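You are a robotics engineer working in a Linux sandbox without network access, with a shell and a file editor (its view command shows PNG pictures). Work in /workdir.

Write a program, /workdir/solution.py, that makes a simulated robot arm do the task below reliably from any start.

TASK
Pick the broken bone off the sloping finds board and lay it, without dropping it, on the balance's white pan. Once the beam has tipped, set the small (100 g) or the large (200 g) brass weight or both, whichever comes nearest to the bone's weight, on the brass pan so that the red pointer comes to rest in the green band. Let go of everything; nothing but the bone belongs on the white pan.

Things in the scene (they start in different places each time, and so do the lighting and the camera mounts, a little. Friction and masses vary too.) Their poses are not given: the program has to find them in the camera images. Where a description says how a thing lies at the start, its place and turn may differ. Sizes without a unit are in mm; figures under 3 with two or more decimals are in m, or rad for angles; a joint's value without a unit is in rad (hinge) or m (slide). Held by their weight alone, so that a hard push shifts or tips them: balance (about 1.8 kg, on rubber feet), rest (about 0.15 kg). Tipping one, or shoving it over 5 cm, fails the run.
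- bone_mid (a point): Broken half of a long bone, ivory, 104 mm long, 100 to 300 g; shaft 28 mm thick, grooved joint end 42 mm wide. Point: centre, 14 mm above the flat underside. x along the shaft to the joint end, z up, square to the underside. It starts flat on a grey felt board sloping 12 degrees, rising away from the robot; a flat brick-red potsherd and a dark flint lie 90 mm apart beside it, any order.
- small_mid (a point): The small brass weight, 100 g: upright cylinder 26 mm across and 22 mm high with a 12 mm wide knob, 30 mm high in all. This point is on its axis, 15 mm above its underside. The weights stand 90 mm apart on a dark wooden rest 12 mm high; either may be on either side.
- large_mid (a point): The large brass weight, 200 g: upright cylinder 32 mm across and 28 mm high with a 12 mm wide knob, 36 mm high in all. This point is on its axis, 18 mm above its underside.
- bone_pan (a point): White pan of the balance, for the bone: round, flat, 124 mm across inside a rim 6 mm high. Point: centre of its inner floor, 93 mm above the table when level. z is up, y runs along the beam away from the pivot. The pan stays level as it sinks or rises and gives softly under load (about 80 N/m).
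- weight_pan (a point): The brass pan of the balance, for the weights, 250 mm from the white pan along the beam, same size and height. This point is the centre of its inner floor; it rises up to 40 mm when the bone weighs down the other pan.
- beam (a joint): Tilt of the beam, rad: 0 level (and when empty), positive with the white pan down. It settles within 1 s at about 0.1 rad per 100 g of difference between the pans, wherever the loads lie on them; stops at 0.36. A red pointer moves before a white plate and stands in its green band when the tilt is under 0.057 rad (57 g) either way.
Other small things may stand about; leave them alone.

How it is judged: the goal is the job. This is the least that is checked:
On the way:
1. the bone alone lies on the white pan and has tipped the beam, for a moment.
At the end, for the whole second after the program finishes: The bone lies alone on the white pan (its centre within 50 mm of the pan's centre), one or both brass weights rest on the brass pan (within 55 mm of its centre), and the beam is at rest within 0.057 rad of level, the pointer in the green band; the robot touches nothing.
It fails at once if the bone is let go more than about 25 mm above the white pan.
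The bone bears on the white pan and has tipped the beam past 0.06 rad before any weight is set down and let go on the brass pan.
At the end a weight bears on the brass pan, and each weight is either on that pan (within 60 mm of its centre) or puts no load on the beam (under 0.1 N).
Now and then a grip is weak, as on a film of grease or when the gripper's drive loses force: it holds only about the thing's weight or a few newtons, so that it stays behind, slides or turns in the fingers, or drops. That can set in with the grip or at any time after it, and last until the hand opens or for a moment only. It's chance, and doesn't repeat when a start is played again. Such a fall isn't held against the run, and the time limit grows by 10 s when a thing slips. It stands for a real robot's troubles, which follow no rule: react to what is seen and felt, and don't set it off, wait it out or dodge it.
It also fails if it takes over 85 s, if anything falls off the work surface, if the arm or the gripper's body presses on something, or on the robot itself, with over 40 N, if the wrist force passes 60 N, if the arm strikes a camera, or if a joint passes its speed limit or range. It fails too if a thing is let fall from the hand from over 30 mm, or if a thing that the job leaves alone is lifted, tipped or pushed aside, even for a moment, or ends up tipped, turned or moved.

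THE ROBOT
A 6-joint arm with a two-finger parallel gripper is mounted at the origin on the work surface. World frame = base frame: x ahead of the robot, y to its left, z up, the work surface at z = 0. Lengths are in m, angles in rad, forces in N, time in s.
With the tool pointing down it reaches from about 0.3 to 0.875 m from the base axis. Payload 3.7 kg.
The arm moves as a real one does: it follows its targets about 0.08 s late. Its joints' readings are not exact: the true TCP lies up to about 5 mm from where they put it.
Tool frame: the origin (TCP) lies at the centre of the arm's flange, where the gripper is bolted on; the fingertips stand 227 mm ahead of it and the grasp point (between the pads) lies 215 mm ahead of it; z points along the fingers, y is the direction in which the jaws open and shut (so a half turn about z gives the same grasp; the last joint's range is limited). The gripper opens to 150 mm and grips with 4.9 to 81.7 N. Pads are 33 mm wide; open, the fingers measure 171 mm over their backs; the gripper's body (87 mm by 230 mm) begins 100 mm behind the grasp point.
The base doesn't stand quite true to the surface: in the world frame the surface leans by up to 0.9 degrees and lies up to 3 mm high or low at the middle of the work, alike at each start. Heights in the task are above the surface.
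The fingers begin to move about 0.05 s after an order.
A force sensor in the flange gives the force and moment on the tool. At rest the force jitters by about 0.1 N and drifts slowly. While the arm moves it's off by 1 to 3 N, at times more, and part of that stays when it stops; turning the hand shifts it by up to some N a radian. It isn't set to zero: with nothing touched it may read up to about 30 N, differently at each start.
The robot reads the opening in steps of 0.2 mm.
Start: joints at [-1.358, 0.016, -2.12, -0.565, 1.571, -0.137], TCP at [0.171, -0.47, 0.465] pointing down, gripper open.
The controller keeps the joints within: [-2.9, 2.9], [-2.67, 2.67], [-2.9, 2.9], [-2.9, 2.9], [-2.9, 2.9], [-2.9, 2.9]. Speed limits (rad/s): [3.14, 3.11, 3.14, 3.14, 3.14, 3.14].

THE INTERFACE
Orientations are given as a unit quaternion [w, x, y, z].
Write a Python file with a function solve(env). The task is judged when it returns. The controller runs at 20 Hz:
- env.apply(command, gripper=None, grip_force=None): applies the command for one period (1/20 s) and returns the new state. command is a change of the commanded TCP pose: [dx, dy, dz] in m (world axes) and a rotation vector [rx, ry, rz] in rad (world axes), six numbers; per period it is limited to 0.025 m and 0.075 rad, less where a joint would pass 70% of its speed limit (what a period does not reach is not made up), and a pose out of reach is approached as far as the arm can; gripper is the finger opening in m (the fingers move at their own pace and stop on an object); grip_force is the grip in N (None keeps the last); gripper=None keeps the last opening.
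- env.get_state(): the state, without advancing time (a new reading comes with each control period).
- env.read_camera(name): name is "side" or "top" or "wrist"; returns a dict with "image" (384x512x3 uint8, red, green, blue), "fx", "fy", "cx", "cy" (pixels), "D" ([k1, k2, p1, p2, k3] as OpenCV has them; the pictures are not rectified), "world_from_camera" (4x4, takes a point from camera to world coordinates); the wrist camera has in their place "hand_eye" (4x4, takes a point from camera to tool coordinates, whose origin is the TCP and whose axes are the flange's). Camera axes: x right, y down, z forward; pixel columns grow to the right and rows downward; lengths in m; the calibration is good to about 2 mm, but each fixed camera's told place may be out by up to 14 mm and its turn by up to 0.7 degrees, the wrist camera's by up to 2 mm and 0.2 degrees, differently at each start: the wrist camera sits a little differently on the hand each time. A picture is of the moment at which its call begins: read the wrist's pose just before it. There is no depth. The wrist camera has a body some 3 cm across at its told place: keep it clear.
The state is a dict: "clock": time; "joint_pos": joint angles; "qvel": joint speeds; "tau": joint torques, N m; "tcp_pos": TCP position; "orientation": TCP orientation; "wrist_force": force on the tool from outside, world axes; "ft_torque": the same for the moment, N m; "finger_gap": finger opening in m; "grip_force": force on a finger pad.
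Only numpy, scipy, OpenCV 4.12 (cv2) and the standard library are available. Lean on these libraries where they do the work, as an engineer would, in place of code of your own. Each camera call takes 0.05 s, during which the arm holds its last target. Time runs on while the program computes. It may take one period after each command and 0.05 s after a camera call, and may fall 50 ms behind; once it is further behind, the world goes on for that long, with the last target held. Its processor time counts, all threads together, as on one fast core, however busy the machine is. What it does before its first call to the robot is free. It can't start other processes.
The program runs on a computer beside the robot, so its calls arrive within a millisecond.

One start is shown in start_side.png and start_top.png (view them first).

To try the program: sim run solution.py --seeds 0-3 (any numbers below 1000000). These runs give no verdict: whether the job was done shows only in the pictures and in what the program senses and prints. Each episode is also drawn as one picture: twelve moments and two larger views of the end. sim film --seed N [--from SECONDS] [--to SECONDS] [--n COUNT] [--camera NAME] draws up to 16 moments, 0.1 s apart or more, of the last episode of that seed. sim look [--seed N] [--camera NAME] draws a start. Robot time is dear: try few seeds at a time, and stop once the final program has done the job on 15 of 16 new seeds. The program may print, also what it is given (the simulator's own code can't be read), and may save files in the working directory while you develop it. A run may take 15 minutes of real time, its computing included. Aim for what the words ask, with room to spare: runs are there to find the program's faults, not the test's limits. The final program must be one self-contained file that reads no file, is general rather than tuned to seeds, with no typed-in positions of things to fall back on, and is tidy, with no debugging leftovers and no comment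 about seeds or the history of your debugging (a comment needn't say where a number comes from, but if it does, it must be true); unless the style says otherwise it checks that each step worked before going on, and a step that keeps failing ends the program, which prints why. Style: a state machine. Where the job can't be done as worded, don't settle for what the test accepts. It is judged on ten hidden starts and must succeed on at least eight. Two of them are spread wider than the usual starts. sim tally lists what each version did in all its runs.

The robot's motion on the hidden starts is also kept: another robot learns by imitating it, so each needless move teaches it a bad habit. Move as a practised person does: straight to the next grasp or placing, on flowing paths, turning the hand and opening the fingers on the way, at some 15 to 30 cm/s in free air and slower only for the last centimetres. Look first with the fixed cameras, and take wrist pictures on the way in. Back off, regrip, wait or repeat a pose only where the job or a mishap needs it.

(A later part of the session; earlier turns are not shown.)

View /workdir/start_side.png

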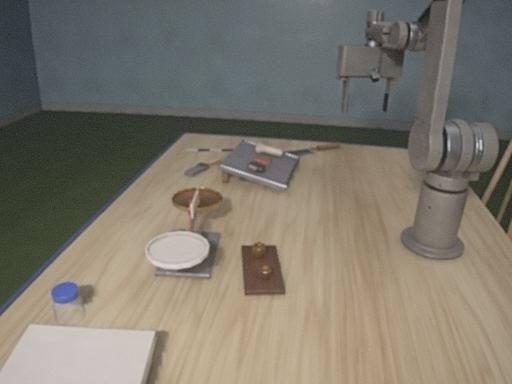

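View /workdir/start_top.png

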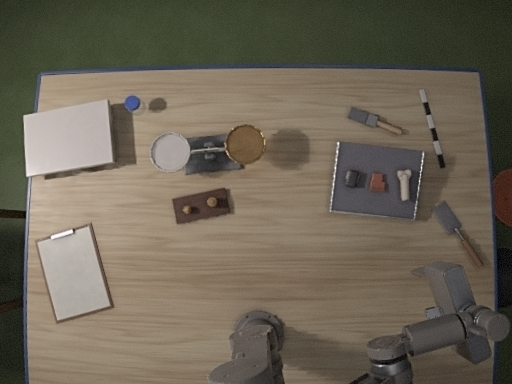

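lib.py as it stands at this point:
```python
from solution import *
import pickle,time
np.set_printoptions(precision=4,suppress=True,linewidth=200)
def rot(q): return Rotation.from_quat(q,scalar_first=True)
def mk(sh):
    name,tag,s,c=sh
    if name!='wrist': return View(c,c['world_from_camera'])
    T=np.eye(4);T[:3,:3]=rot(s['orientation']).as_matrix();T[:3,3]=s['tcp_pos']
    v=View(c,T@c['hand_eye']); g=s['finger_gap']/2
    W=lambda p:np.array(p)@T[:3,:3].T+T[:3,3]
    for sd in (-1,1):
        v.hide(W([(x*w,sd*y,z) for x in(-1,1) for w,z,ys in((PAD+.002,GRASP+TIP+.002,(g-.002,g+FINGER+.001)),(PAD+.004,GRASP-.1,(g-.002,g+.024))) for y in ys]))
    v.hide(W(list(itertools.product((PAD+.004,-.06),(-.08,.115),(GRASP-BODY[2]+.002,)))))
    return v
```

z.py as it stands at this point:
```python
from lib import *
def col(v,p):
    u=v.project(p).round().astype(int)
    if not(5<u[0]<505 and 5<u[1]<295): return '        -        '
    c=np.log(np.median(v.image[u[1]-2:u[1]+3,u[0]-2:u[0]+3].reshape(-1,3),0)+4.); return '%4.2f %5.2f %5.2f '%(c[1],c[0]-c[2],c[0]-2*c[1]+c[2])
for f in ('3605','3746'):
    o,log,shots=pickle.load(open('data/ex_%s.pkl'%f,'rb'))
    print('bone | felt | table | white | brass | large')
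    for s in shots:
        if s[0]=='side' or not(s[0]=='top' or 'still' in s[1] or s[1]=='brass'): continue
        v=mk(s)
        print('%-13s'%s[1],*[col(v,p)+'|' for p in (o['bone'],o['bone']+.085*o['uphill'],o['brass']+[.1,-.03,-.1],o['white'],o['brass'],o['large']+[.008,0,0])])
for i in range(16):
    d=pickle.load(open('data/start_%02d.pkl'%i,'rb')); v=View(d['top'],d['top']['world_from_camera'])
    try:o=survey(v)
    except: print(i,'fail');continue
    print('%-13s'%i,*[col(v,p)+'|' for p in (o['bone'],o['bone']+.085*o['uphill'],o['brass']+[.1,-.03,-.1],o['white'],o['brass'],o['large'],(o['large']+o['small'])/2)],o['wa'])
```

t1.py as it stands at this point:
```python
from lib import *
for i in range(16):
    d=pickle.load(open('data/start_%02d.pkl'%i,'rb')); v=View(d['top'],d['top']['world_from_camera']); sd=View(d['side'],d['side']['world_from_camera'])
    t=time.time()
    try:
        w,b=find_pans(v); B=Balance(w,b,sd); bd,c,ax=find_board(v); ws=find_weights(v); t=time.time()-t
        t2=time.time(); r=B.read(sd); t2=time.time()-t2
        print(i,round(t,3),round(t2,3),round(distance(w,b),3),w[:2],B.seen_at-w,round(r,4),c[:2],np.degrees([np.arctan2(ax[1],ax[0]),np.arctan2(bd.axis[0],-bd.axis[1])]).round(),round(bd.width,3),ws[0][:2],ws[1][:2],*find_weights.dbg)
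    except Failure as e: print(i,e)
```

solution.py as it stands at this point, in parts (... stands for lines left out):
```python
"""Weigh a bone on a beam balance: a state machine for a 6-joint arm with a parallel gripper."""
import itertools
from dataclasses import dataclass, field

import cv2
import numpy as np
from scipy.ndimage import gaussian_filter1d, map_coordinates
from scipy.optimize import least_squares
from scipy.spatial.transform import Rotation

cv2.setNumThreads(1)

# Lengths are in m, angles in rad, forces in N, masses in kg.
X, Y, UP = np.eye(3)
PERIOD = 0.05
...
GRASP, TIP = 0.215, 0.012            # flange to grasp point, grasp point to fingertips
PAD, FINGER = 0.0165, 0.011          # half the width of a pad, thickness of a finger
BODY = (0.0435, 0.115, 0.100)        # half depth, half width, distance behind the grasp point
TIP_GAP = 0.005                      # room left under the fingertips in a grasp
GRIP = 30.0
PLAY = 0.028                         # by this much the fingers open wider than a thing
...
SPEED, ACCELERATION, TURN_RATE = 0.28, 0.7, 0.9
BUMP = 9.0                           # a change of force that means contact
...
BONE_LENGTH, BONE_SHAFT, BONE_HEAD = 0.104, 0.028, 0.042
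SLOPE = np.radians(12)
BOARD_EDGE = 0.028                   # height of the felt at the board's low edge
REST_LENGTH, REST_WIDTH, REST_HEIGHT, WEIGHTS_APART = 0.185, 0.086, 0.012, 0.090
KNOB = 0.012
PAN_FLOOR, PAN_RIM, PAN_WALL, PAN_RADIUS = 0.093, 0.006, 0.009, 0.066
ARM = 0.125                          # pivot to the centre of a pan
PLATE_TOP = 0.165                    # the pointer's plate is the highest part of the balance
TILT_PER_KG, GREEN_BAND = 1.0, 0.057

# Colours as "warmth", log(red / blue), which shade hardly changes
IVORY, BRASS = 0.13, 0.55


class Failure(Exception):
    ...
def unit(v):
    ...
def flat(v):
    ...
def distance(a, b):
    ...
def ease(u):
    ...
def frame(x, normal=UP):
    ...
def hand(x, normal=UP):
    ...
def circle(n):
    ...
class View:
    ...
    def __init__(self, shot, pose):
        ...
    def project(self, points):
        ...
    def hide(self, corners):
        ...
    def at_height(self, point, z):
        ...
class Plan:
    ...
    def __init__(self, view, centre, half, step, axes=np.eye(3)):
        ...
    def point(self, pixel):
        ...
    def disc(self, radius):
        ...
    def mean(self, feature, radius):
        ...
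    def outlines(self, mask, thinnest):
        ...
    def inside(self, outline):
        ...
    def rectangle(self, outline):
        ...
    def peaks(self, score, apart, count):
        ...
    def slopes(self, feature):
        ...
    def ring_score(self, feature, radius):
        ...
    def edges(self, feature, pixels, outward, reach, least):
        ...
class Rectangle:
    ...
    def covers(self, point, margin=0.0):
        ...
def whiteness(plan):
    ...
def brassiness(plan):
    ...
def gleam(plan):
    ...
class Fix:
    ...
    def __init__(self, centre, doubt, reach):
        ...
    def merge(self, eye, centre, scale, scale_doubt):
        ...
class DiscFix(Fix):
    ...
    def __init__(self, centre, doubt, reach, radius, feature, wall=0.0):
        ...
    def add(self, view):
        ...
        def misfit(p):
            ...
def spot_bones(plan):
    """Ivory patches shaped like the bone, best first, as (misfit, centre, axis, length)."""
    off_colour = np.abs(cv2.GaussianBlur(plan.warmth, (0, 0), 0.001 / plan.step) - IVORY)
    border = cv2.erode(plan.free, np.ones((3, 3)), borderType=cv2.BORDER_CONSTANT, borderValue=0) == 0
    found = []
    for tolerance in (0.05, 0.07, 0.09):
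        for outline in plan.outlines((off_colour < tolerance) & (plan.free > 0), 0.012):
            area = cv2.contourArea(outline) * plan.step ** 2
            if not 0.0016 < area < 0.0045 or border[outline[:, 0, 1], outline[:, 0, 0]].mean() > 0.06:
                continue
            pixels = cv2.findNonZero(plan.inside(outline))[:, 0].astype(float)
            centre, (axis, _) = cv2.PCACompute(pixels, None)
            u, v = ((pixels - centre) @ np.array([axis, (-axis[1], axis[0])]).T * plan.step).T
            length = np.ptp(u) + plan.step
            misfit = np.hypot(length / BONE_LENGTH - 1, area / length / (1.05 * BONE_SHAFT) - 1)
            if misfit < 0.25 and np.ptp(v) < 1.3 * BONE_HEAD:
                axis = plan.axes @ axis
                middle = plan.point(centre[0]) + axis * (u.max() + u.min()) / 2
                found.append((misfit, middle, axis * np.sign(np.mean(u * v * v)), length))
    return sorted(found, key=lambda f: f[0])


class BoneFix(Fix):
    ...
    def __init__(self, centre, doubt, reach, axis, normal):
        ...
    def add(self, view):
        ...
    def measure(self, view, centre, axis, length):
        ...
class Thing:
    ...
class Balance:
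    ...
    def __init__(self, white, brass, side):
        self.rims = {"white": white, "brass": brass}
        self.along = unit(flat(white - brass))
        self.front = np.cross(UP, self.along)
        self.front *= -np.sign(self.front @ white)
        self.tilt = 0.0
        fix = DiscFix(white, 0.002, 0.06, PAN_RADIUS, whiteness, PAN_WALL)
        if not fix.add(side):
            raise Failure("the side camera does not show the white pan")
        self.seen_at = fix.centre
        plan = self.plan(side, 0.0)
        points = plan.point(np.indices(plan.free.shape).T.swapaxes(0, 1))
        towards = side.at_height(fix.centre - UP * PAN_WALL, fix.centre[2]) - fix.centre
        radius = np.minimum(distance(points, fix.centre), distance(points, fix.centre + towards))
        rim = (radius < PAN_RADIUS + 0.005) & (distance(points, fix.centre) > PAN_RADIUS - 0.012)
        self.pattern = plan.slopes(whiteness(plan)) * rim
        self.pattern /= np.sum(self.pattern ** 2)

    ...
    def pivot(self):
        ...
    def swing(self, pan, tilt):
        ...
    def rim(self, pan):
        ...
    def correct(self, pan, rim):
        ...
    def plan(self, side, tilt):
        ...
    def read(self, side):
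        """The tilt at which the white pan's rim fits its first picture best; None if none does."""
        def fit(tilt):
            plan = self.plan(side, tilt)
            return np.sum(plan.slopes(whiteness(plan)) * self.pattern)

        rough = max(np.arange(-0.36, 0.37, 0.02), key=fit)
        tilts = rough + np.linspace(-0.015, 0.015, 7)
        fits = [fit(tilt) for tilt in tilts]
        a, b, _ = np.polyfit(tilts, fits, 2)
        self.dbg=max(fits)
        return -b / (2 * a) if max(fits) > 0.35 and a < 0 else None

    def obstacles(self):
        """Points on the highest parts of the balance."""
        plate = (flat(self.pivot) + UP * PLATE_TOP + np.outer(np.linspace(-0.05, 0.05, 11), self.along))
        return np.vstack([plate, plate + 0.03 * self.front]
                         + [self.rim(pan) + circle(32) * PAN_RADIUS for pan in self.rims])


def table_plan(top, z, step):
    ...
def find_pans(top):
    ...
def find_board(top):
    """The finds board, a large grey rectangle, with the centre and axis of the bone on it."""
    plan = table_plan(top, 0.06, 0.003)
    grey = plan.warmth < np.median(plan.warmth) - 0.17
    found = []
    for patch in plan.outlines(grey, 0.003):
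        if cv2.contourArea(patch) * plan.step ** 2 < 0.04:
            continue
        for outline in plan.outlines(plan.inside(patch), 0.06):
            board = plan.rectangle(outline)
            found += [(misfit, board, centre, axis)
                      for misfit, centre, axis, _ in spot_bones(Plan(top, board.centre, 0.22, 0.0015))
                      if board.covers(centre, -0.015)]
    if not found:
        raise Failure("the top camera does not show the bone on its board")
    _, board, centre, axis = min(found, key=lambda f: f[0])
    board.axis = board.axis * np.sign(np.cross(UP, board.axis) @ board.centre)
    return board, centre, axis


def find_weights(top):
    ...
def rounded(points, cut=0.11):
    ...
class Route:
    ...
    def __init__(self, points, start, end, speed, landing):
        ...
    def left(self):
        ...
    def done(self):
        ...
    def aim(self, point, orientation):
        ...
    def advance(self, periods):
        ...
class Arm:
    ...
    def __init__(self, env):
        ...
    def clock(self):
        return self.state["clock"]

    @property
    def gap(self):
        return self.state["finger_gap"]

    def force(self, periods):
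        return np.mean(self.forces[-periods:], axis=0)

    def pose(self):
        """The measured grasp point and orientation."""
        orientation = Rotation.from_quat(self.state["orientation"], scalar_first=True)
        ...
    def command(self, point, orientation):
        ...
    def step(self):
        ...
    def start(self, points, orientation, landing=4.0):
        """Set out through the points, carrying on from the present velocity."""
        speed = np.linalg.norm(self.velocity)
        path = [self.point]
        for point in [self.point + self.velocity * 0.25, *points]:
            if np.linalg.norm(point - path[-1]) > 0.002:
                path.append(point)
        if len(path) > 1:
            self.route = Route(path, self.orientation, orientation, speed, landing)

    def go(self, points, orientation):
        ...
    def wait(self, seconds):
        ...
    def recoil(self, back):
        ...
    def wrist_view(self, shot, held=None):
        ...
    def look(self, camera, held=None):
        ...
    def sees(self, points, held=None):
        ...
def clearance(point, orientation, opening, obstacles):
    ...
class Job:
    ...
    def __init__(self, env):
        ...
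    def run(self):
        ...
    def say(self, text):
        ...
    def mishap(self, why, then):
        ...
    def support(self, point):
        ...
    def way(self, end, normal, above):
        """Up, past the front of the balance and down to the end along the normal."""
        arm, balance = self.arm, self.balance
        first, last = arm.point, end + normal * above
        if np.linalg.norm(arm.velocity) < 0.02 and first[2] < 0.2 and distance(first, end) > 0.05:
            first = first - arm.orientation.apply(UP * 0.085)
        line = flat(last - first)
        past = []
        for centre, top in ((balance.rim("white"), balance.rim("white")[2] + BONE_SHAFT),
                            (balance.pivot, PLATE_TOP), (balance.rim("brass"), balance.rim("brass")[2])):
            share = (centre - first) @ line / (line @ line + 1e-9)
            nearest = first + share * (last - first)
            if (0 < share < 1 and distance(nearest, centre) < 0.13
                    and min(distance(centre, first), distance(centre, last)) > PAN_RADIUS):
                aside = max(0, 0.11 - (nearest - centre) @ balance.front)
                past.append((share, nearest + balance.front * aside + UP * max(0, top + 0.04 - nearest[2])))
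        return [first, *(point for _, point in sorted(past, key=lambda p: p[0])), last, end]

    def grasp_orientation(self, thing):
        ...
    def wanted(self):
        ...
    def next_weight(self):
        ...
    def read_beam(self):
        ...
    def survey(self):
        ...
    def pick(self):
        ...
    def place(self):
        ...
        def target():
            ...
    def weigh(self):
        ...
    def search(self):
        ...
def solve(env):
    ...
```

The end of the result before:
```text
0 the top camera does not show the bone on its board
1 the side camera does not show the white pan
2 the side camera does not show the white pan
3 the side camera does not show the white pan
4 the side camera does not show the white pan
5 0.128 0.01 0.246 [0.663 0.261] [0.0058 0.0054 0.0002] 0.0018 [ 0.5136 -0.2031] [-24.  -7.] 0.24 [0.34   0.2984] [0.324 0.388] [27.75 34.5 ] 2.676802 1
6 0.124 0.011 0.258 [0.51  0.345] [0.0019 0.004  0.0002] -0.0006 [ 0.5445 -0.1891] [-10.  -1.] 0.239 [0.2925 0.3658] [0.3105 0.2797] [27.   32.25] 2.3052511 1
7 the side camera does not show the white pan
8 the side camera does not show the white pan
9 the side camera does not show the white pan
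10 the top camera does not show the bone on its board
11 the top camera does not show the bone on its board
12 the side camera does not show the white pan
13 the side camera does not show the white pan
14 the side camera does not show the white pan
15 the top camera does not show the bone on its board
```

```bash
cd /workdir; cat > z.py <<'E'
from lib import *
r1=[];r2=[];r3=[];r4=[]
cm=lambda a,lo,hi:cv2.applyColorMap(np.clip((a-lo)/(hi-lo)*255,0,255).astype(np.uint8),cv2.COLORMAP_TURBO)
R=lambda a:cv2.resize(a,(240,240))
for i in (0,1,2,4,7,10,11,15):
    d=pickle.load(open('data/start_%02d.pkl'%i,'rb')); v=View(d['top'],d['top']['world_from_camera']); sd=View(d['side'],d['side']['world_from_camera'])
    w,b=find_pans(v); P=Plan(sd,w,.12,.0015)
    r1.append(R(cm(P.light,4.6,5.5))); r2.append(R(cm(P.warmth,-.1,.4)))
    c={0:(.5,-.3),1:(.51,-.27),2:(.5,-.3),4:(.57,-.277),7:(.46,-.41),10:(.5,-.4),11:(.5,-.47),15:(.52,-.37)}[i]
    P=Plan(v,np.r_[c,.06],.12,.0015)
    r3.append(R(cm(P.light,4.,5.3))); r4.append(R(cm(P.warmth,-.1,.4)))
cv2.imwrite('pics/z1.png',np.vstack([np.hstack(r) for r in(r1,r2,r3,r4)]))
E
python3 z.py
```

View /workdir/pics/z1.png

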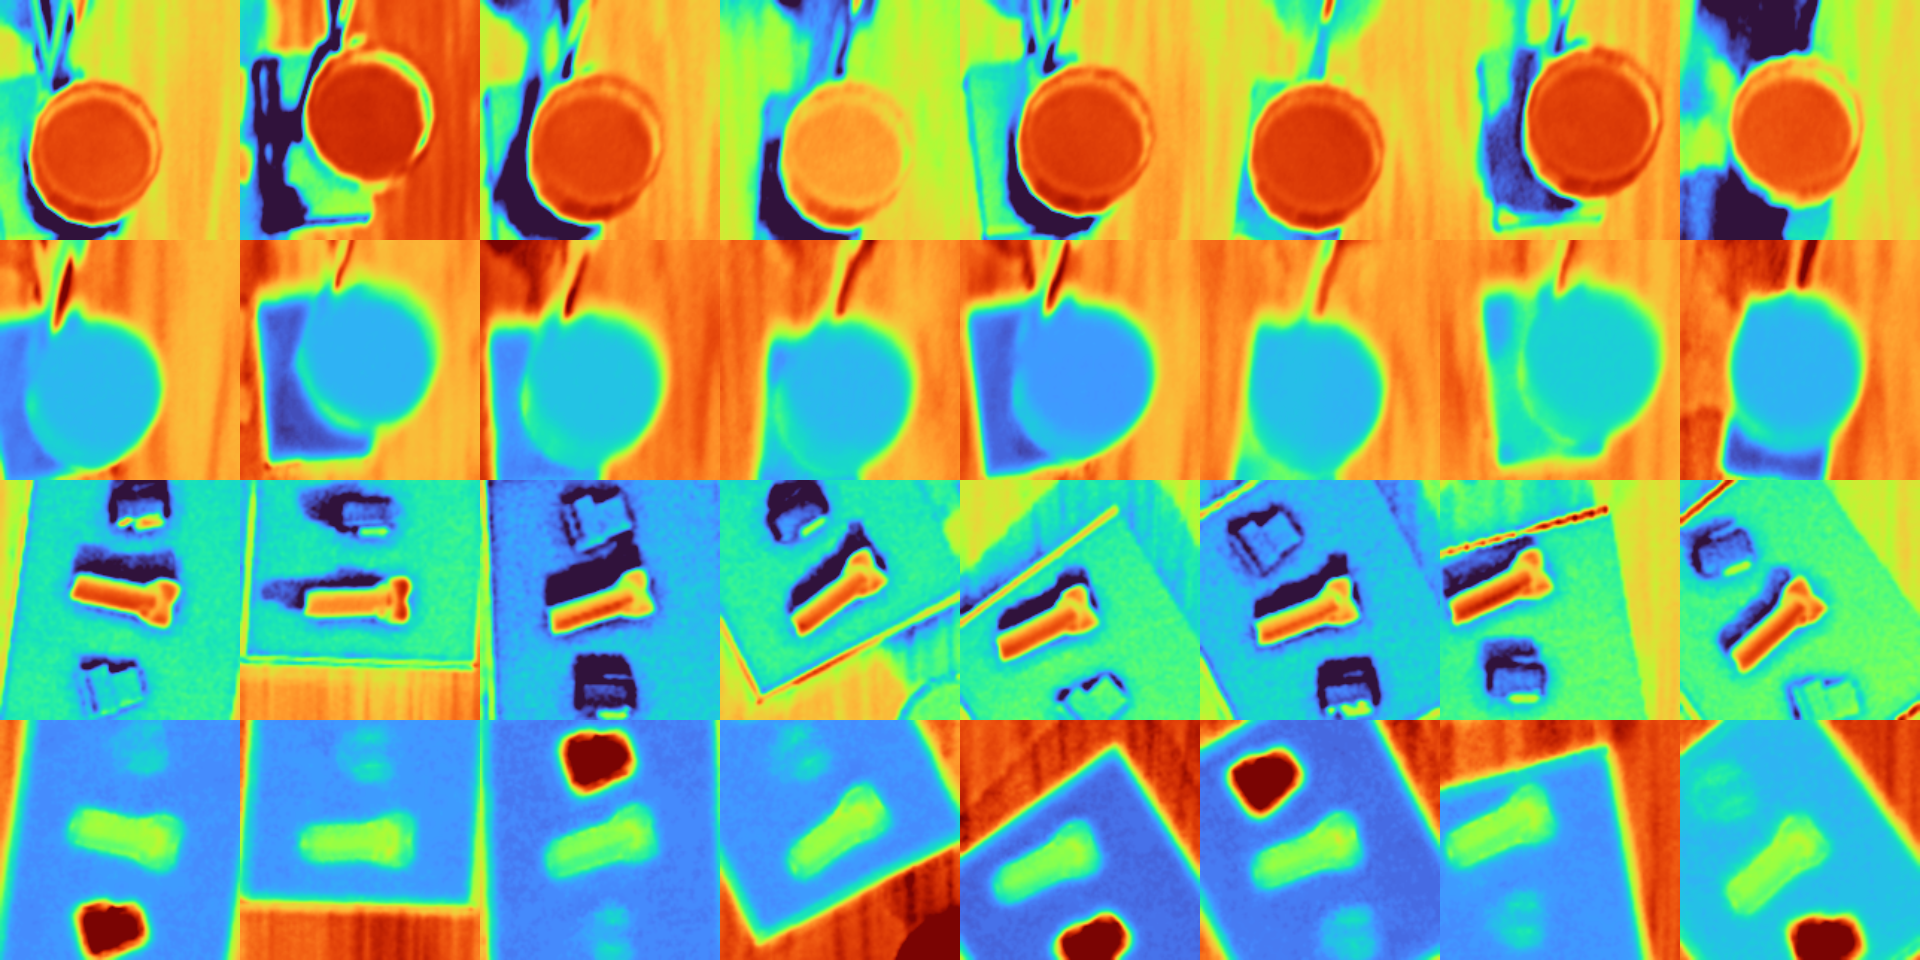

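```bash
cd /workdir; python3 - <<'E'
s=open('solution.py').read()
a=s.index("        fix = DiscFix(white, 0.002"); b=s.index("    @property\n    def pivot")
s=s[:a]+'''        plan = Plan(side, white - UP * PAN_WALL / 2, 0.14, 0.0025)
        _, peak, _, pixel = cv2.minMaxLoc(plan.ring_score(whiteness(plan), PAN_RADIUS + 0.002))
        if peak < 0.3:
            raise Failure("the side camera does not show the white pan")
        self.seen_at = plan.point(pixel)
        self.peak=peak
        plan = self.plan(side, 0.0)
        x, y = np.indices(plan.free.shape)[::-1] - plan.middle[0]
        radius = np.hypot(x, y) * plan.step
        gx, gy = slopes = plan.slopes(whiteness(plan))
        self.pattern = slopes * (np.abs(radius - PAN_RADIUS - 0.002) < 0.009) * (gx * x + gy * y < 0)
        self.pattern /= np.sum(self.pattern ** 2)

'''+s[b:]
s=s.replace('''    found = []
    for tolerance in (0.05, 0.07, 0.09):
        for outline in plan.outlines((off_colour < tolerance) & (plan.free > 0), 0.012):
''','''    lit = plan.light > cv2.dilate(plan.light, plan.disc(0.009)) - 0.4
    found = []
    for tolerance, usable in itertools.product((0.035, 0.06, 0.09), (plan.free, plan.free * lit)):
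        for outline in plan.outlines((off_colour < tolerance) * usable, 0.012):
''')
open('solution.py','w').write(s)
E
sed -i 's/B.seen_at-w,/B.seen_at-w,round(B.peak,2),/' t1.py; python3 t1.py
```

```text
0 0.183 0.017 0.242 [0.615 0.324] [-0.0225  0.025  -0.0045] 0.68 0.0003 [ 0.5043 -0.3032] [10.  8.] 0.233 [0.3684 0.2672] [0.3758 0.3581] [28.5 34. ] 2.7230191 1
1 0.166 0.019 0.249 [0.657 0.252] [ 0.0175 -0.0175 -0.0045] 0.64 -0.0003 [ 0.5064 -0.269 ] [-5.  4.] 0.234 [0.4681 0.1879] [0.466  0.2781] [27.5 34. ] 2.6661825 1
2 0.159 0.017 0.246 [0.678 0.204] [-0.005   0.03   -0.0045] 0.62 -0.0047 [ 0.5009 -0.2938] [-19.  -3.] 0.239 [0.4456 0.4235] [0.4621 0.3361] [28.75 35.5 ] 2.722858 1
3 0.176 0.015 0.247 [0.666 0.255] [ 0.0025  0.015  -0.0045] 0.64 -0.0036 [ 0.5448 -0.4525] [-6. 10.] 0.236 [0.4624 0.2357] [0.4896 0.1495] [27.5 34.5] 2.6351047 1
4 0.163 0.016 0.241 [0.66  0.111] [ 0.01    0.0275 -0.0045] 0.64 -0.0002 [ 0.5673 -0.2807] [-38. -27.] 0.24 [0.5239 0.3299] [0.5301 0.4212] [26.75 33.  ] 2.6929302 1
5 0.17 0.016 0.246 [0.663 0.261] [ 0.0075  0.0025 -0.0045] 0.66 0.0002 [ 0.5143 -0.2041] [-22.  -7.] 0.24 [0.34   0.2984] [0.324 0.388] [27.75 34.5 ] 2.676802 1
6 0.159 0.017 0.258 [0.51  0.345] [ 0.      0.01   -0.0045] 0.58 -0.0011 [ 0.5426 -0.1866] [-9. -1.] 0.239 [0.2925 0.3658] [0.3105 0.2797] [27.   32.25] 2.3052511 1
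7 0.165 0.02 0.245 [0.63  0.282] [ 0.005   0.0225 -0.0045] 0.61 -0.0042 [ 0.427  -0.3852] [-25. -32.] 0.244 [0.3682 0.2331] [0.3922 0.3213] [27.5 34.5] 2.6886108 1
8 0.161 0.016 0.243 [0.561 0.246] [-0.01    0.0025 -0.0045] 0.62 -0.0035 [ 0.4849 -0.2893] [ 2. 11.] 0.237 [0.3865 0.2234] [0.3984 0.3155] [28.25 34.5 ] 2.6733818 1
9 0.152 0.021 0.244 [0.579 0.159] [-0.01    0.04   -0.0045] 0.64 0.0024 [ 0.4524 -0.296 ] [20. 13.] 0.232 [0.3813 0.2876] [0.3541 0.375 ] [28.5 34. ] 2.6615982 1
10 0.163 0.017 0.243 [0.627 0.234] [-0.0025  0.03   -0.0045] 0.66 -0.0007 [ 0.487  -0.3843] [-23. -28.] 0.241 [0.3701 0.3812] [0.3917 0.2942] [28.5 34.5] 2.692555 1
11 0.153 0.017 0.244 [0.606 0.231] [ 0.03    0.005  -0.0045] 0.6 -0.0039 [ 0.4396 -0.4791] [-27. -10.] 0.236 [0.3917 0.3179] [0.4001 0.4097] [26.5 33.5] 2.6645136 1
12 0.163 0.018 0.25 [0.663 0.249] [ 0.02   -0.01   -0.0045] 0.56 0.0001 [ 0.4385 -0.1476] [-25. -11.] 0.236 [0.3842 0.3561] [0.3521 0.4437] [27.  33.5] 2.611045 1
13 0.156 0.017 0.255 [0.669 0.258] [-0.0075 -0.0225 -0.0045] 0.68 0.0004 [ 0.6731 -0.2311] [-37. -25.] 0.269 [0.4722 0.3042] [0.4402 0.39  ] [27.5 35. ] 2.6357574 1
14 0.152 0.017 0.248 [0.642 0.294] [ 0.0225 -0.015  -0.0045] 0.67 0.0005 [ 0.5248 -0.2219] [-4. -6.] 0.238 [0.4473 0.2781] [0.4384 0.1901] [28.5  34.75] 2.7083023 1
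15 0.149 0.017 0.257 [0.543 0.177] [ 0.     -0.0025 -0.0045] 0.71 -0.0015 [ 0.496 -0.342] [-44. -36.] 0.239 [0.3737 0.2519] [0.3775 0.3441] [28.5 34. ] 2.655792 1
```

```bash
cd /workdir; python3 - <<'E'
s=open('solution.py').read()
a=s.index("        def fit(tilt):"); b=s.index("    def obstacles")
s=s[:a]+'''        def misfit(tilt):
            plan = self.plan(side, tilt)
            return -np.sum(plan.slopes(whiteness(plan)) * self.pattern)

        rough = min(np.arange(-0.36, 0.37, 0.02), key=misfit)
        best = minimize_scalar(misfit, bounds=(rough - 0.02, rough + 0.02), options={"xatol": 5e-4})
        self.dbg=-best.fun
        return best.x if best.fun < -0.35 else None

'''+s[b:]
s=s.replace("import least_squares","import least_squares, minimize_scalar")
open('solution.py','w').write(s)
E
cat > harness.txt <<'E'

import pickle as _pk, time as _t
_solve=solve
class _Rec:
    def __init__(s,env): s.env=env; s.log=[]; s.shots=[]; s.hook=globals().get('HOOK')
    def get_state(s): return s.env.get_state()
    def apply(s,c,g=None,f=None):
        if s.hook: c,g,f=s.hook(s,c,g,f)
        st=s.env.apply(c,g,f); s.log.append((np.array(c),g,st)); return st
    def read_camera(s,n):
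        st=s.env.get_state(); c=s.env.read_camera(n); s.shots.append((n,'',st,c)); return c
def solve(env):
    r=_Rec(env)
    try: _solve(r)
    finally:
        top=[x for x in r.shots if x[0]=='top'][0][3]
        tag='%05d'%(int(top['world_from_camera'][0,3]*1e6)%100000)
        r.shots.append(('top','end',env.get_state(),env.read_camera('top'))); r.shots.append(('side','end',env.get_state(),env.read_camera('side')))
        _pk.dump((r.log,r.shots),open('/workdir/data/run_%s_%s.pkl'%(TAG,tag),'wb'))
        t=np.array([l[2]['clock'] for l in r.log]); print('log',tag,'stalls',[(round(a,2),round(b,2)) for a,b in zip(t,np.diff(t)) if b>.11])
E
cat > dev.sh <<'E'
#!/bin/bash
# dev.sh tag seeds [hookfile]
(cat solution.py; echo "TAG='$1'"; [ -n "$3" ] && cat $3; cat harness.txt) > dev.py
sim run dev.py --seeds $2
E
chmod +x dev.sh; ./dev.sh a 0-1
```

```text
seed 0: ran (15.72 s, 0.07 s of it while the program computed)
  peaks (forces smoothed over 0.04 s; joint_speed as a share of its limit): {'wrist_N': 3.43, 'joint_speed': 0.51}
  printed:
       fix 1.3667 0.255 1 [ 0.5034 -0.2942  0.0479]
       fix 1.7167 0.196 2 [ 0.5    -0.2972  0.0544]
       fix 2.0167 0.136 3 [ 0.4989 -0.2983  0.0572]
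       fix 2.2167 0.081 4 [ 0.4985 -0.2987  0.0583]
       pan 5.9167 0.192 1 [0.5952 0.3301 0.0993]
       pan 6.1667 0.122 2 [0.5955 0.3302 0.0985]
       felt 0.1
       tilt 7.8667 0.12216070637562788 0.8648293
       tilt 8.1167 0.12184248273514618 0.93936604
      8.1 s  tilt +0.122 rad: the bone weighs about 122 g
       fix 9.3667 0.169 1 [0.3552 0.2641 0.0117]
       fix 9.5667 0.113 2 [0.355  0.2641 0.0116]
       fix 9.7667 0.058 3 [0.3549 0.264  0.0115]
       pan 11.8167 0.254 1 [0.5498 0.0884 0.1128]
       pan 12.0667 0.184 2 [0.5505 0.086  0.1082]
       pan 12.3167 0.114 2 [0.5505 0.086  0.1082]
       felt 0.1
       tilt 14.0167 0.029953020138726423 0.9554899
       tilt 14.2667 0.02864091301490186 0.9511013
     14.3 s  tilt +0.029 rad: the bone weighs about 129 g
    log 87925 stalls []
seed 1: ran (15.0 s, 0.05 s of it while the program computed)
  peaks (forces smoothed over 0.04 s; joint_speed as a share of its limit): {'wrist_N': 3.84, 'joint_speed': 0.38}
  printed:
       fix 1.3 0.257 1 [ 0.5243 -0.2768  0.0459]
       fix 1.55 0.204 2 [ 0.5203 -0.2794  0.0522]
       fix 1.8 0.141 3 [ 0.5181 -0.2809  0.0566]
       fix 2.0 0.085 4 [ 0.5174 -0.2813  0.0583]
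       pan 5.25 0.211 1 [0.6701 0.2403 0.0991]
       pan 5.5 0.141 2 [0.6706 0.2404 0.0981]
       pan 5.75 0.078 3 [0.6709 0.2404 0.0972]
       felt 0.24181033507436622
       tilt 7.3 0.22295448791670205 0.8069419
       tilt 7.55 0.22116512996074855 0.87273514
      7.5 s  tilt +0.221 rad: the bone weighs about 221 g
       fix 8.75 0.116 1 [0.4709 0.2636 0.0103]
       fix 8.95 0.065 2 [0.4709 0.2635 0.0104]
       pan 11.2 0.221 1 [ 0.6502 -0.0039  0.1264]
       pan 11.45 0.151 2 [ 0.6504 -0.004   0.1262]
       pan 11.75 0.083 3 [ 0.6506 -0.0043  0.1254]
       felt 0.2
       tilt 13.3 0.026783193769764242 0.90377474
       tilt 13.55 0.027763045591297768 0.90237164
     13.6 s  tilt +0.028 rad: the bone weighs about 228 g
    log 60583 stalls []
seed 0 drawn, picture: /workdir/pics/film_20_0.png
seed 1 drawn, picture: /workdir/pics/film_20_1.png
2 run
```

View /workdir/pics/film_20_1.png

```bash
cd /workdir; cat > plot.py <<'E'
from lib import *
import sys
log,shots=pickle.load(open(sys.argv[1],'rb'))
t=np.array([l[2]['clock'] for l in log]); P=np.array([l[2]['tcp_pos']+rot(l[2]['orientation']).apply(UP*GRASP) for l in log])
v=np.r_[0,np.linalg.norm(np.diff(P,axis=0),axis=1)/np.diff(t)]
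F=np.array([l[2]['wrist_force'] for l in log]); g=np.array([l[2]['finger_gap'] for l in log]); gf=np.array([l[2]['grip_force'] for l in log])
W=1500;im=np.full((900,W,3),255,np.uint8)
def tr(k,y,lo,hi,name,col=(0,0,0)):
    pts=np.c_[t/t[-1]*(W-1),(k+1)*150-5-(y-lo)/(hi-lo)*140].astype(np.int32); cv2.polylines(im,[pts],False,col,1,cv2.LINE_AA); cv2.putText(im,'%s %g..%g'%(name,lo,hi),(5,k*150+15),0,.5,(0,0,255)); cv2.line(im,(0,k*150+145),(W,k*150+145),(200,200,200))
for s in range(int(t[-1])+1): x=int(s/t[-1]*W); cv2.line(im,(x,0),(x,900),(225,225,225)); cv2.putText(im,str(s),(x,895),0,.4,(0,0,0))
tr(0,v,0,.35,'v');tr(1,P[:,2],0,.3,'z');tr(2,F[:,2]-F[0,2],-5,5,'Fz');tr(3,g,0,.07,'gap');tr(4,gf,0,50,'grip');tr(5,P[:,0],.2,.8,'x');tr(5,P[:,1],-.5,.5,'        y',(255,0,0))
cv2.imwrite('pics/z1.png',im)
ims=[]
for n,_,s,c in shots:
    if n=='wrist' and s['clock']>.2:
        i=c['image'][:310,:,::-1].copy(); cv2.putText(i,'%.2f'%s['clock'],(5,305),0,.6,(0,255,255),1); ims.append(i)
ims=ims[-20:] if len(sys.argv)<3 else ims[int(sys.argv[2]):][:20]
while len(ims)%4: ims.append(ims[0]*0)
cv2.imwrite('pics/z2.png',np.vstack([np.hstack(ims[k:k+4]) for k in range(0,len(ims),4)]))
E
python3 plot.py data/run_a_87925.pkl
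```

View /workdir/pics/z1.png

View /workdir/pics/z2.png

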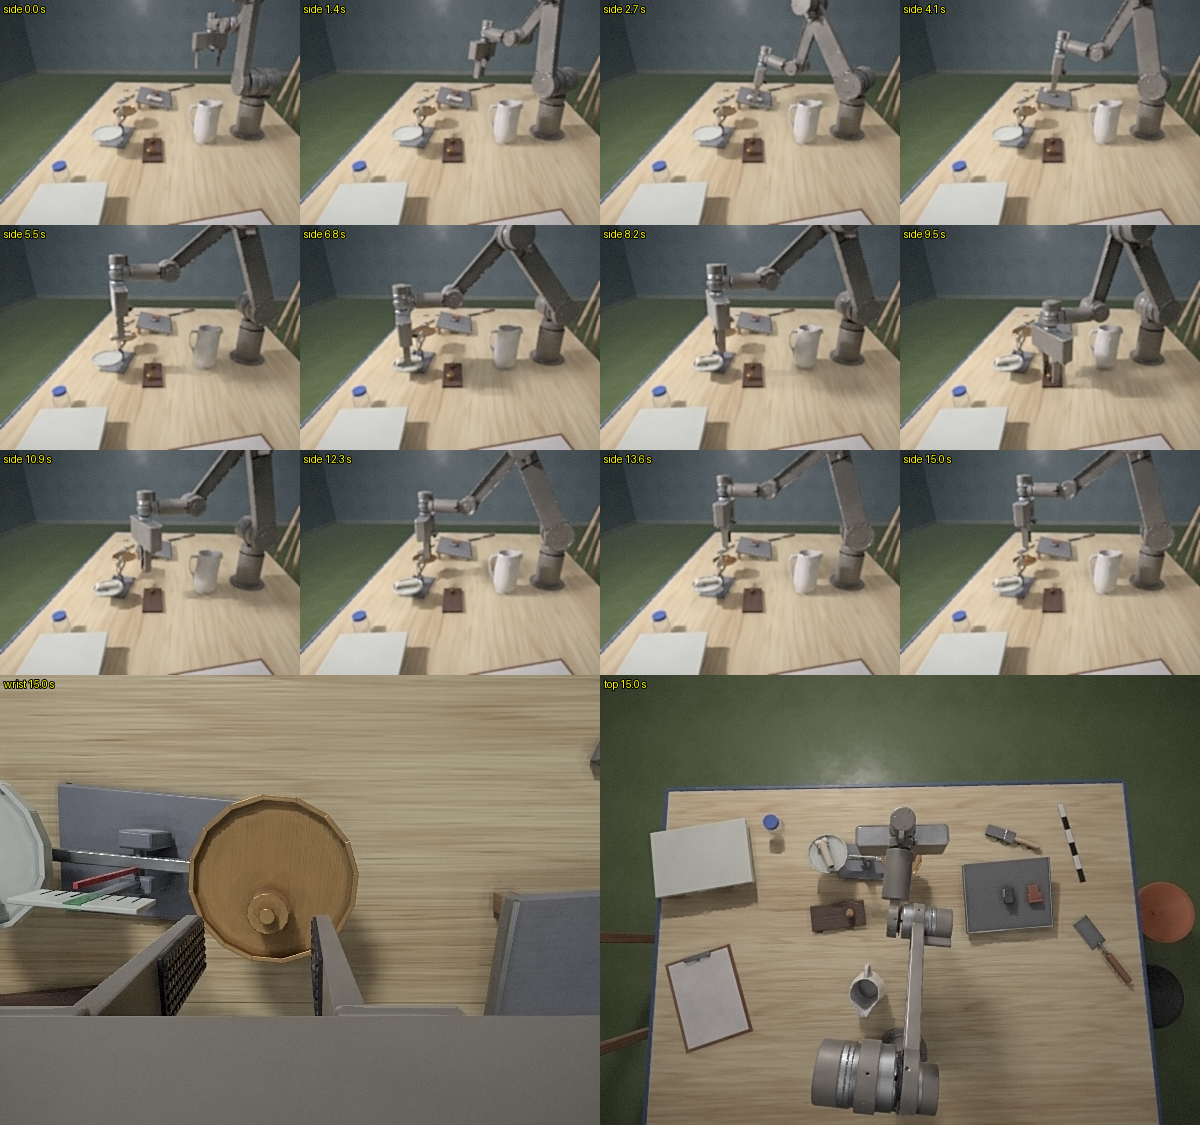

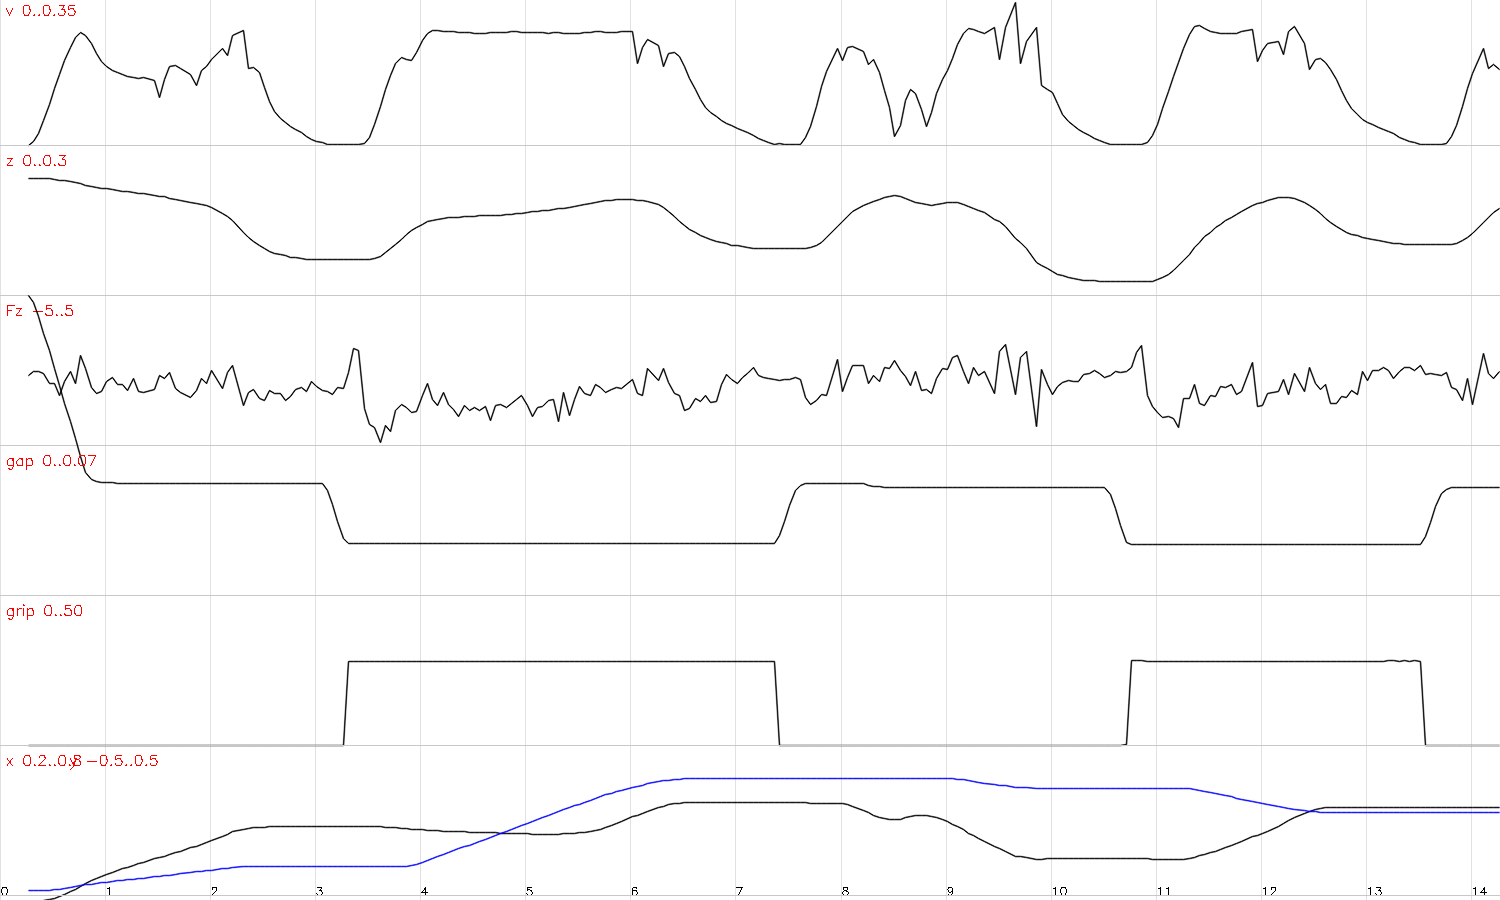

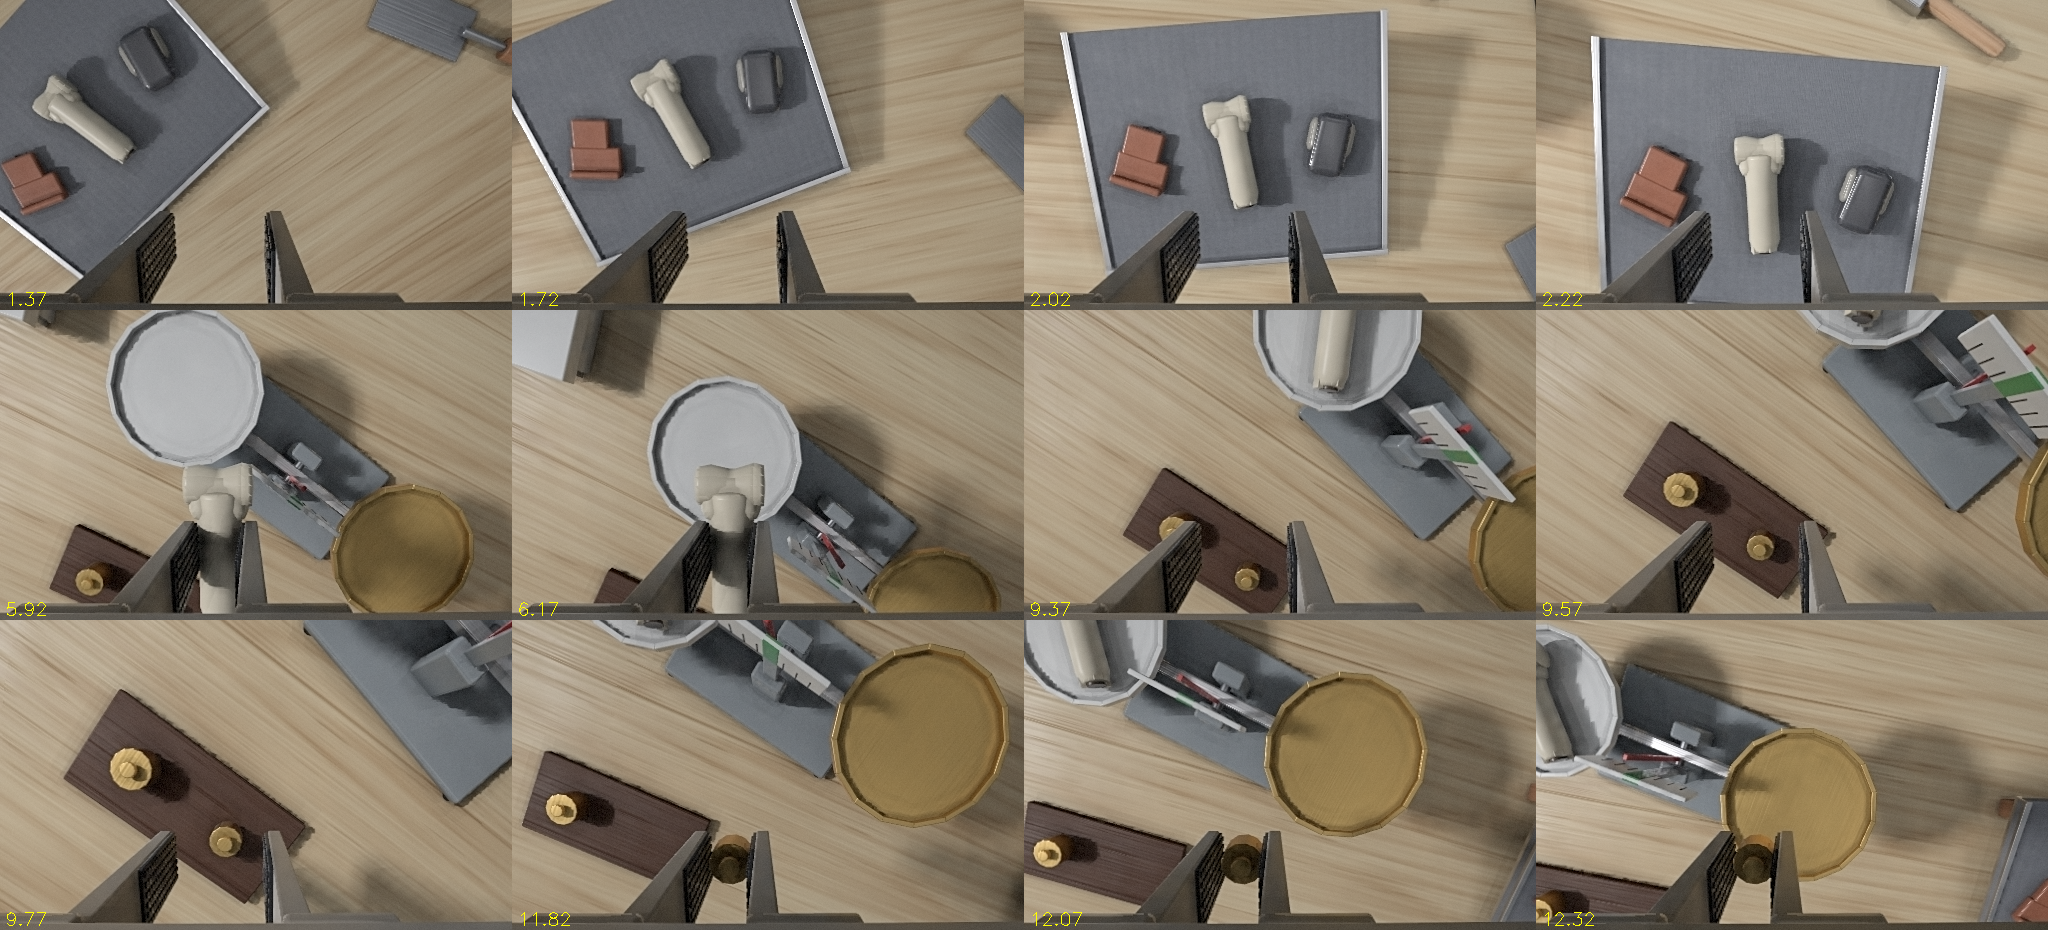

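```bash
cd /workdir; python3 - <<'E'
s=open('solution.py').read()
s=s.replace('''        first, last = arm.point, end + normal * above
''','''        first, last = arm.ahead, end + normal * above
''').replace("for point in [self.point + self.velocity * 0.25, *points]:","for point in [self.ahead, *points]:")
s=s.replace('''    def force(self, periods):''','''    @property
    def ahead(self):
        """Where a new route can first bend away from the present motion."""
        return self.point + self.velocity * 0.2

    def force(self, periods):''')
s=s.replace("PLATE_TOP = 0.165                    # the pointer's plate is the highest part of the balance","PLATE_TOP = 0.168                    # the pointer and its plate, the highest parts of the balance")
open('solution.py','w').write(s)
E
cat > z.py <<'E'
from lib import *
log,shots=pickle.load(open('data/run_a_87925.pkl','rb'))
S={round(s[2]['clock'],2):mk(s) for s in shots if s[0]=='wrist'}
def tri(*vs):
    A=0;B=0
    for v,uv in vs:
        d=unit(v.R@np.r_[cv2.undistortPoints(np.array([[uv]],float),v.K,v.D)[0,0],1]);M=np.eye(3)-np.outer(d,d);A=A+M;B=B+M@v.eye
    return np.linalg.solve(A,B)
print(tri((S[9.37],(444,117)),(S[9.57],(498,37)),(S[12.07],(153,58)),(S[12.32],(88,138))))
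E
python3 z.py
cat > h_touch.py <<'E'
_w=Arm.wait
def wait(self,sec):
    _w(self,sec)
    if sec==0.05:
        _w(self,.3); f0=self.force(4); p0=self.point.copy(); d=self.orientation.apply(UP)
        for i in range(60):
            self.command(self.point+d*.0004,self.orientation)
            if np.linalg.norm(self.force(1)-f0)>2.5: break
        print('TOUCH after mm',((self.pose()[0]-p0)@d*1e3).round(1),(self.force(1)-f0).round(1))
        self.command(p0,self.orientation); _w(self,.3)
Arm.wait=wait
_r=Job.read_beam
def read_beam(self):
    t=_r(self); a=self.arm; a.wait(1.0); t=_r(self)
    p=self.balance.pivot*[1,1,0]+UP*.22+self.balance.front*.06
    a.go([p],hand(-self.balance.front)); a.wait(.2); v=a.look('wrist'); self.balance.tilt=t
    fs=[DiscFix(self.balance.rim(n),.05,.03,PAN_RADIUS,f,PAN_WALL) for n,f in(('white',whiteness),('brass',brassiness))]
    for dy in (.07,-.07):
        a.go([p+self.balance.along*dy],a.orientation); a.wait(.2); v=a.look('wrist')
        for f in fs: f.add(v)
    print('WRIST',[(f.views,f.centre.round(4)) for f in fs],np.arcsin((fs[1].centre[2]-fs[0].centre[2])/.25).round(4),'side',round(t,4))
    return t
Job.read_beam=read_beam
E
./dev.sh t 2-4 h_touch.py | grep -v "fix\|  pan"
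```

```text
[0.5688 0.2219 0.1504]
seed 2: ran (22.0 s)
  peaks (forces smoothed over 0.04 s; joint_speed as a share of its limit): {'wrist_N': 6.77, 'joint_speed': 0.32}
  printed:
    TOUCH after mm 10.0 [-1.6  0.1  3.8]
       felt 0.3
       tilt 8.95 0.21869743381766385 0.7804413
       tilt 9.2 0.21973607781965734 0.79410464
       tilt 10.25 0.21796899051018326 0.7724465
       tilt 10.45 0.22031242029912362 0.7685164
    WRIST [(1, array([0.661 , 0.2024, 0.074 ])), (0, array([ 0.6691, -0.039 ,  0.1263]))] 0.2109 side 0.2203
     14.0 s  tilt +0.220 rad: the bone weighs about 220 g
    TOUCH after mm 8.0 [-1.4 -1.3  3.7]
     18.9 s  the large weight slipped from the fingers
    Stopped: lost
    log 79081 stalls []
seed 3: ran (28.02 s, 0.07 s of it while the program computed)
  peaks (forces smoothed over 0.04 s; joint_speed as a share of its limit): {'wrist_N': 10.43, 'joint_speed': 0.4}
  printed:
    TOUCH after mm 11.0 [-7.   4.8  9.3]
       felt 0.24806107805477068
       tilt 10.0167 0.22062944656232553 0.86304986
       tilt 10.2667 0.2243556089285845 0.8392651
       tilt 10.5167 0.22258493549088793 0.8348371
       tilt 11.5667 0.22284775362678982 0.8334775
       tilt 11.7667 0.22269488452638025 0.8397366
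    WRIST [(2, array([0.664 , 0.2621, 0.0784])), (2, array([0.6184, 0.0253, 0.124 ]))] 0.1832 side 0.2227
     15.2 s  tilt +0.223 rad: the bone weighs about 223 g
    TOUCH after mm 7.4 [-3.5 -0.2 10.9]
       felt 0.2
       tilt 21.8167 0.03434635619366627 0.8600758
       tilt 22.0667 0.03232684992844156 0.8637458
       tilt 23.1167 0.03322203750940938 0.8635547
       tilt 23.3167 0.03350912686264789 0.8624237
    WRIST [(1, array([0.6649, 0.2661, 0.0983])), (2, array([0.6174, 0.0221, 0.099 ]))] 0.003 side 0.0335
     26.6 s  tilt +0.034 rad: the bone weighs about 234 g
    log 91177 stalls []
seed 4: ran (24.41 s, 0.06 s of it while the program computed)
  peaks (forces smoothed over 0.04 s; joint_speed as a share of its limit): {'wrist_N': 9.08, 'joint_speed': 0.32}
  printed:
    TOUCH after mm 6.7 [-4.6  3.1  6.4]
       felt 0.28270748292957354
       tilt 8.3583 0.2790682306829201 0.7870082
       tilt 8.6083 0.2641951348501394 0.8401848
       tilt 8.8583 0.27567110214668644 0.7956113
       tilt 9.1083 0.2800870079760044 0.7553011
       tilt 9.3583 0.2750735487182683 0.5312165
       tilt 9.6083 0.25544531090306555 0.4047735
       tilt 9.8583 0.2547775805633867 0.46554872
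       tilt 10.9083 0.25586063243609136 0.49096823
       tilt 11.1083 0.25721533425831405 0.48674977
    WRIST [(2, array([0.6711, 0.1163, 0.0671])), (1, array([ 0.6945, -0.1211,  0.1282]))] 0.247 side 0.2572
     15.5 s  tilt +0.257 rad: the bone weighs about 257 g
    TOUCH after mm 5.7 [-2.2 -1.3  6.8]
    Stopped: the wrist camera does not show the brass pan
    log 63279 stalls []
seed 2 drawn, picture: /workdir/pics/film_23_2.png
seed 3 drawn, picture: /workdir/pics/film_23_3.png
seed 4 drawn, picture: /workdir/pics/film_23_4.png
3 run
```

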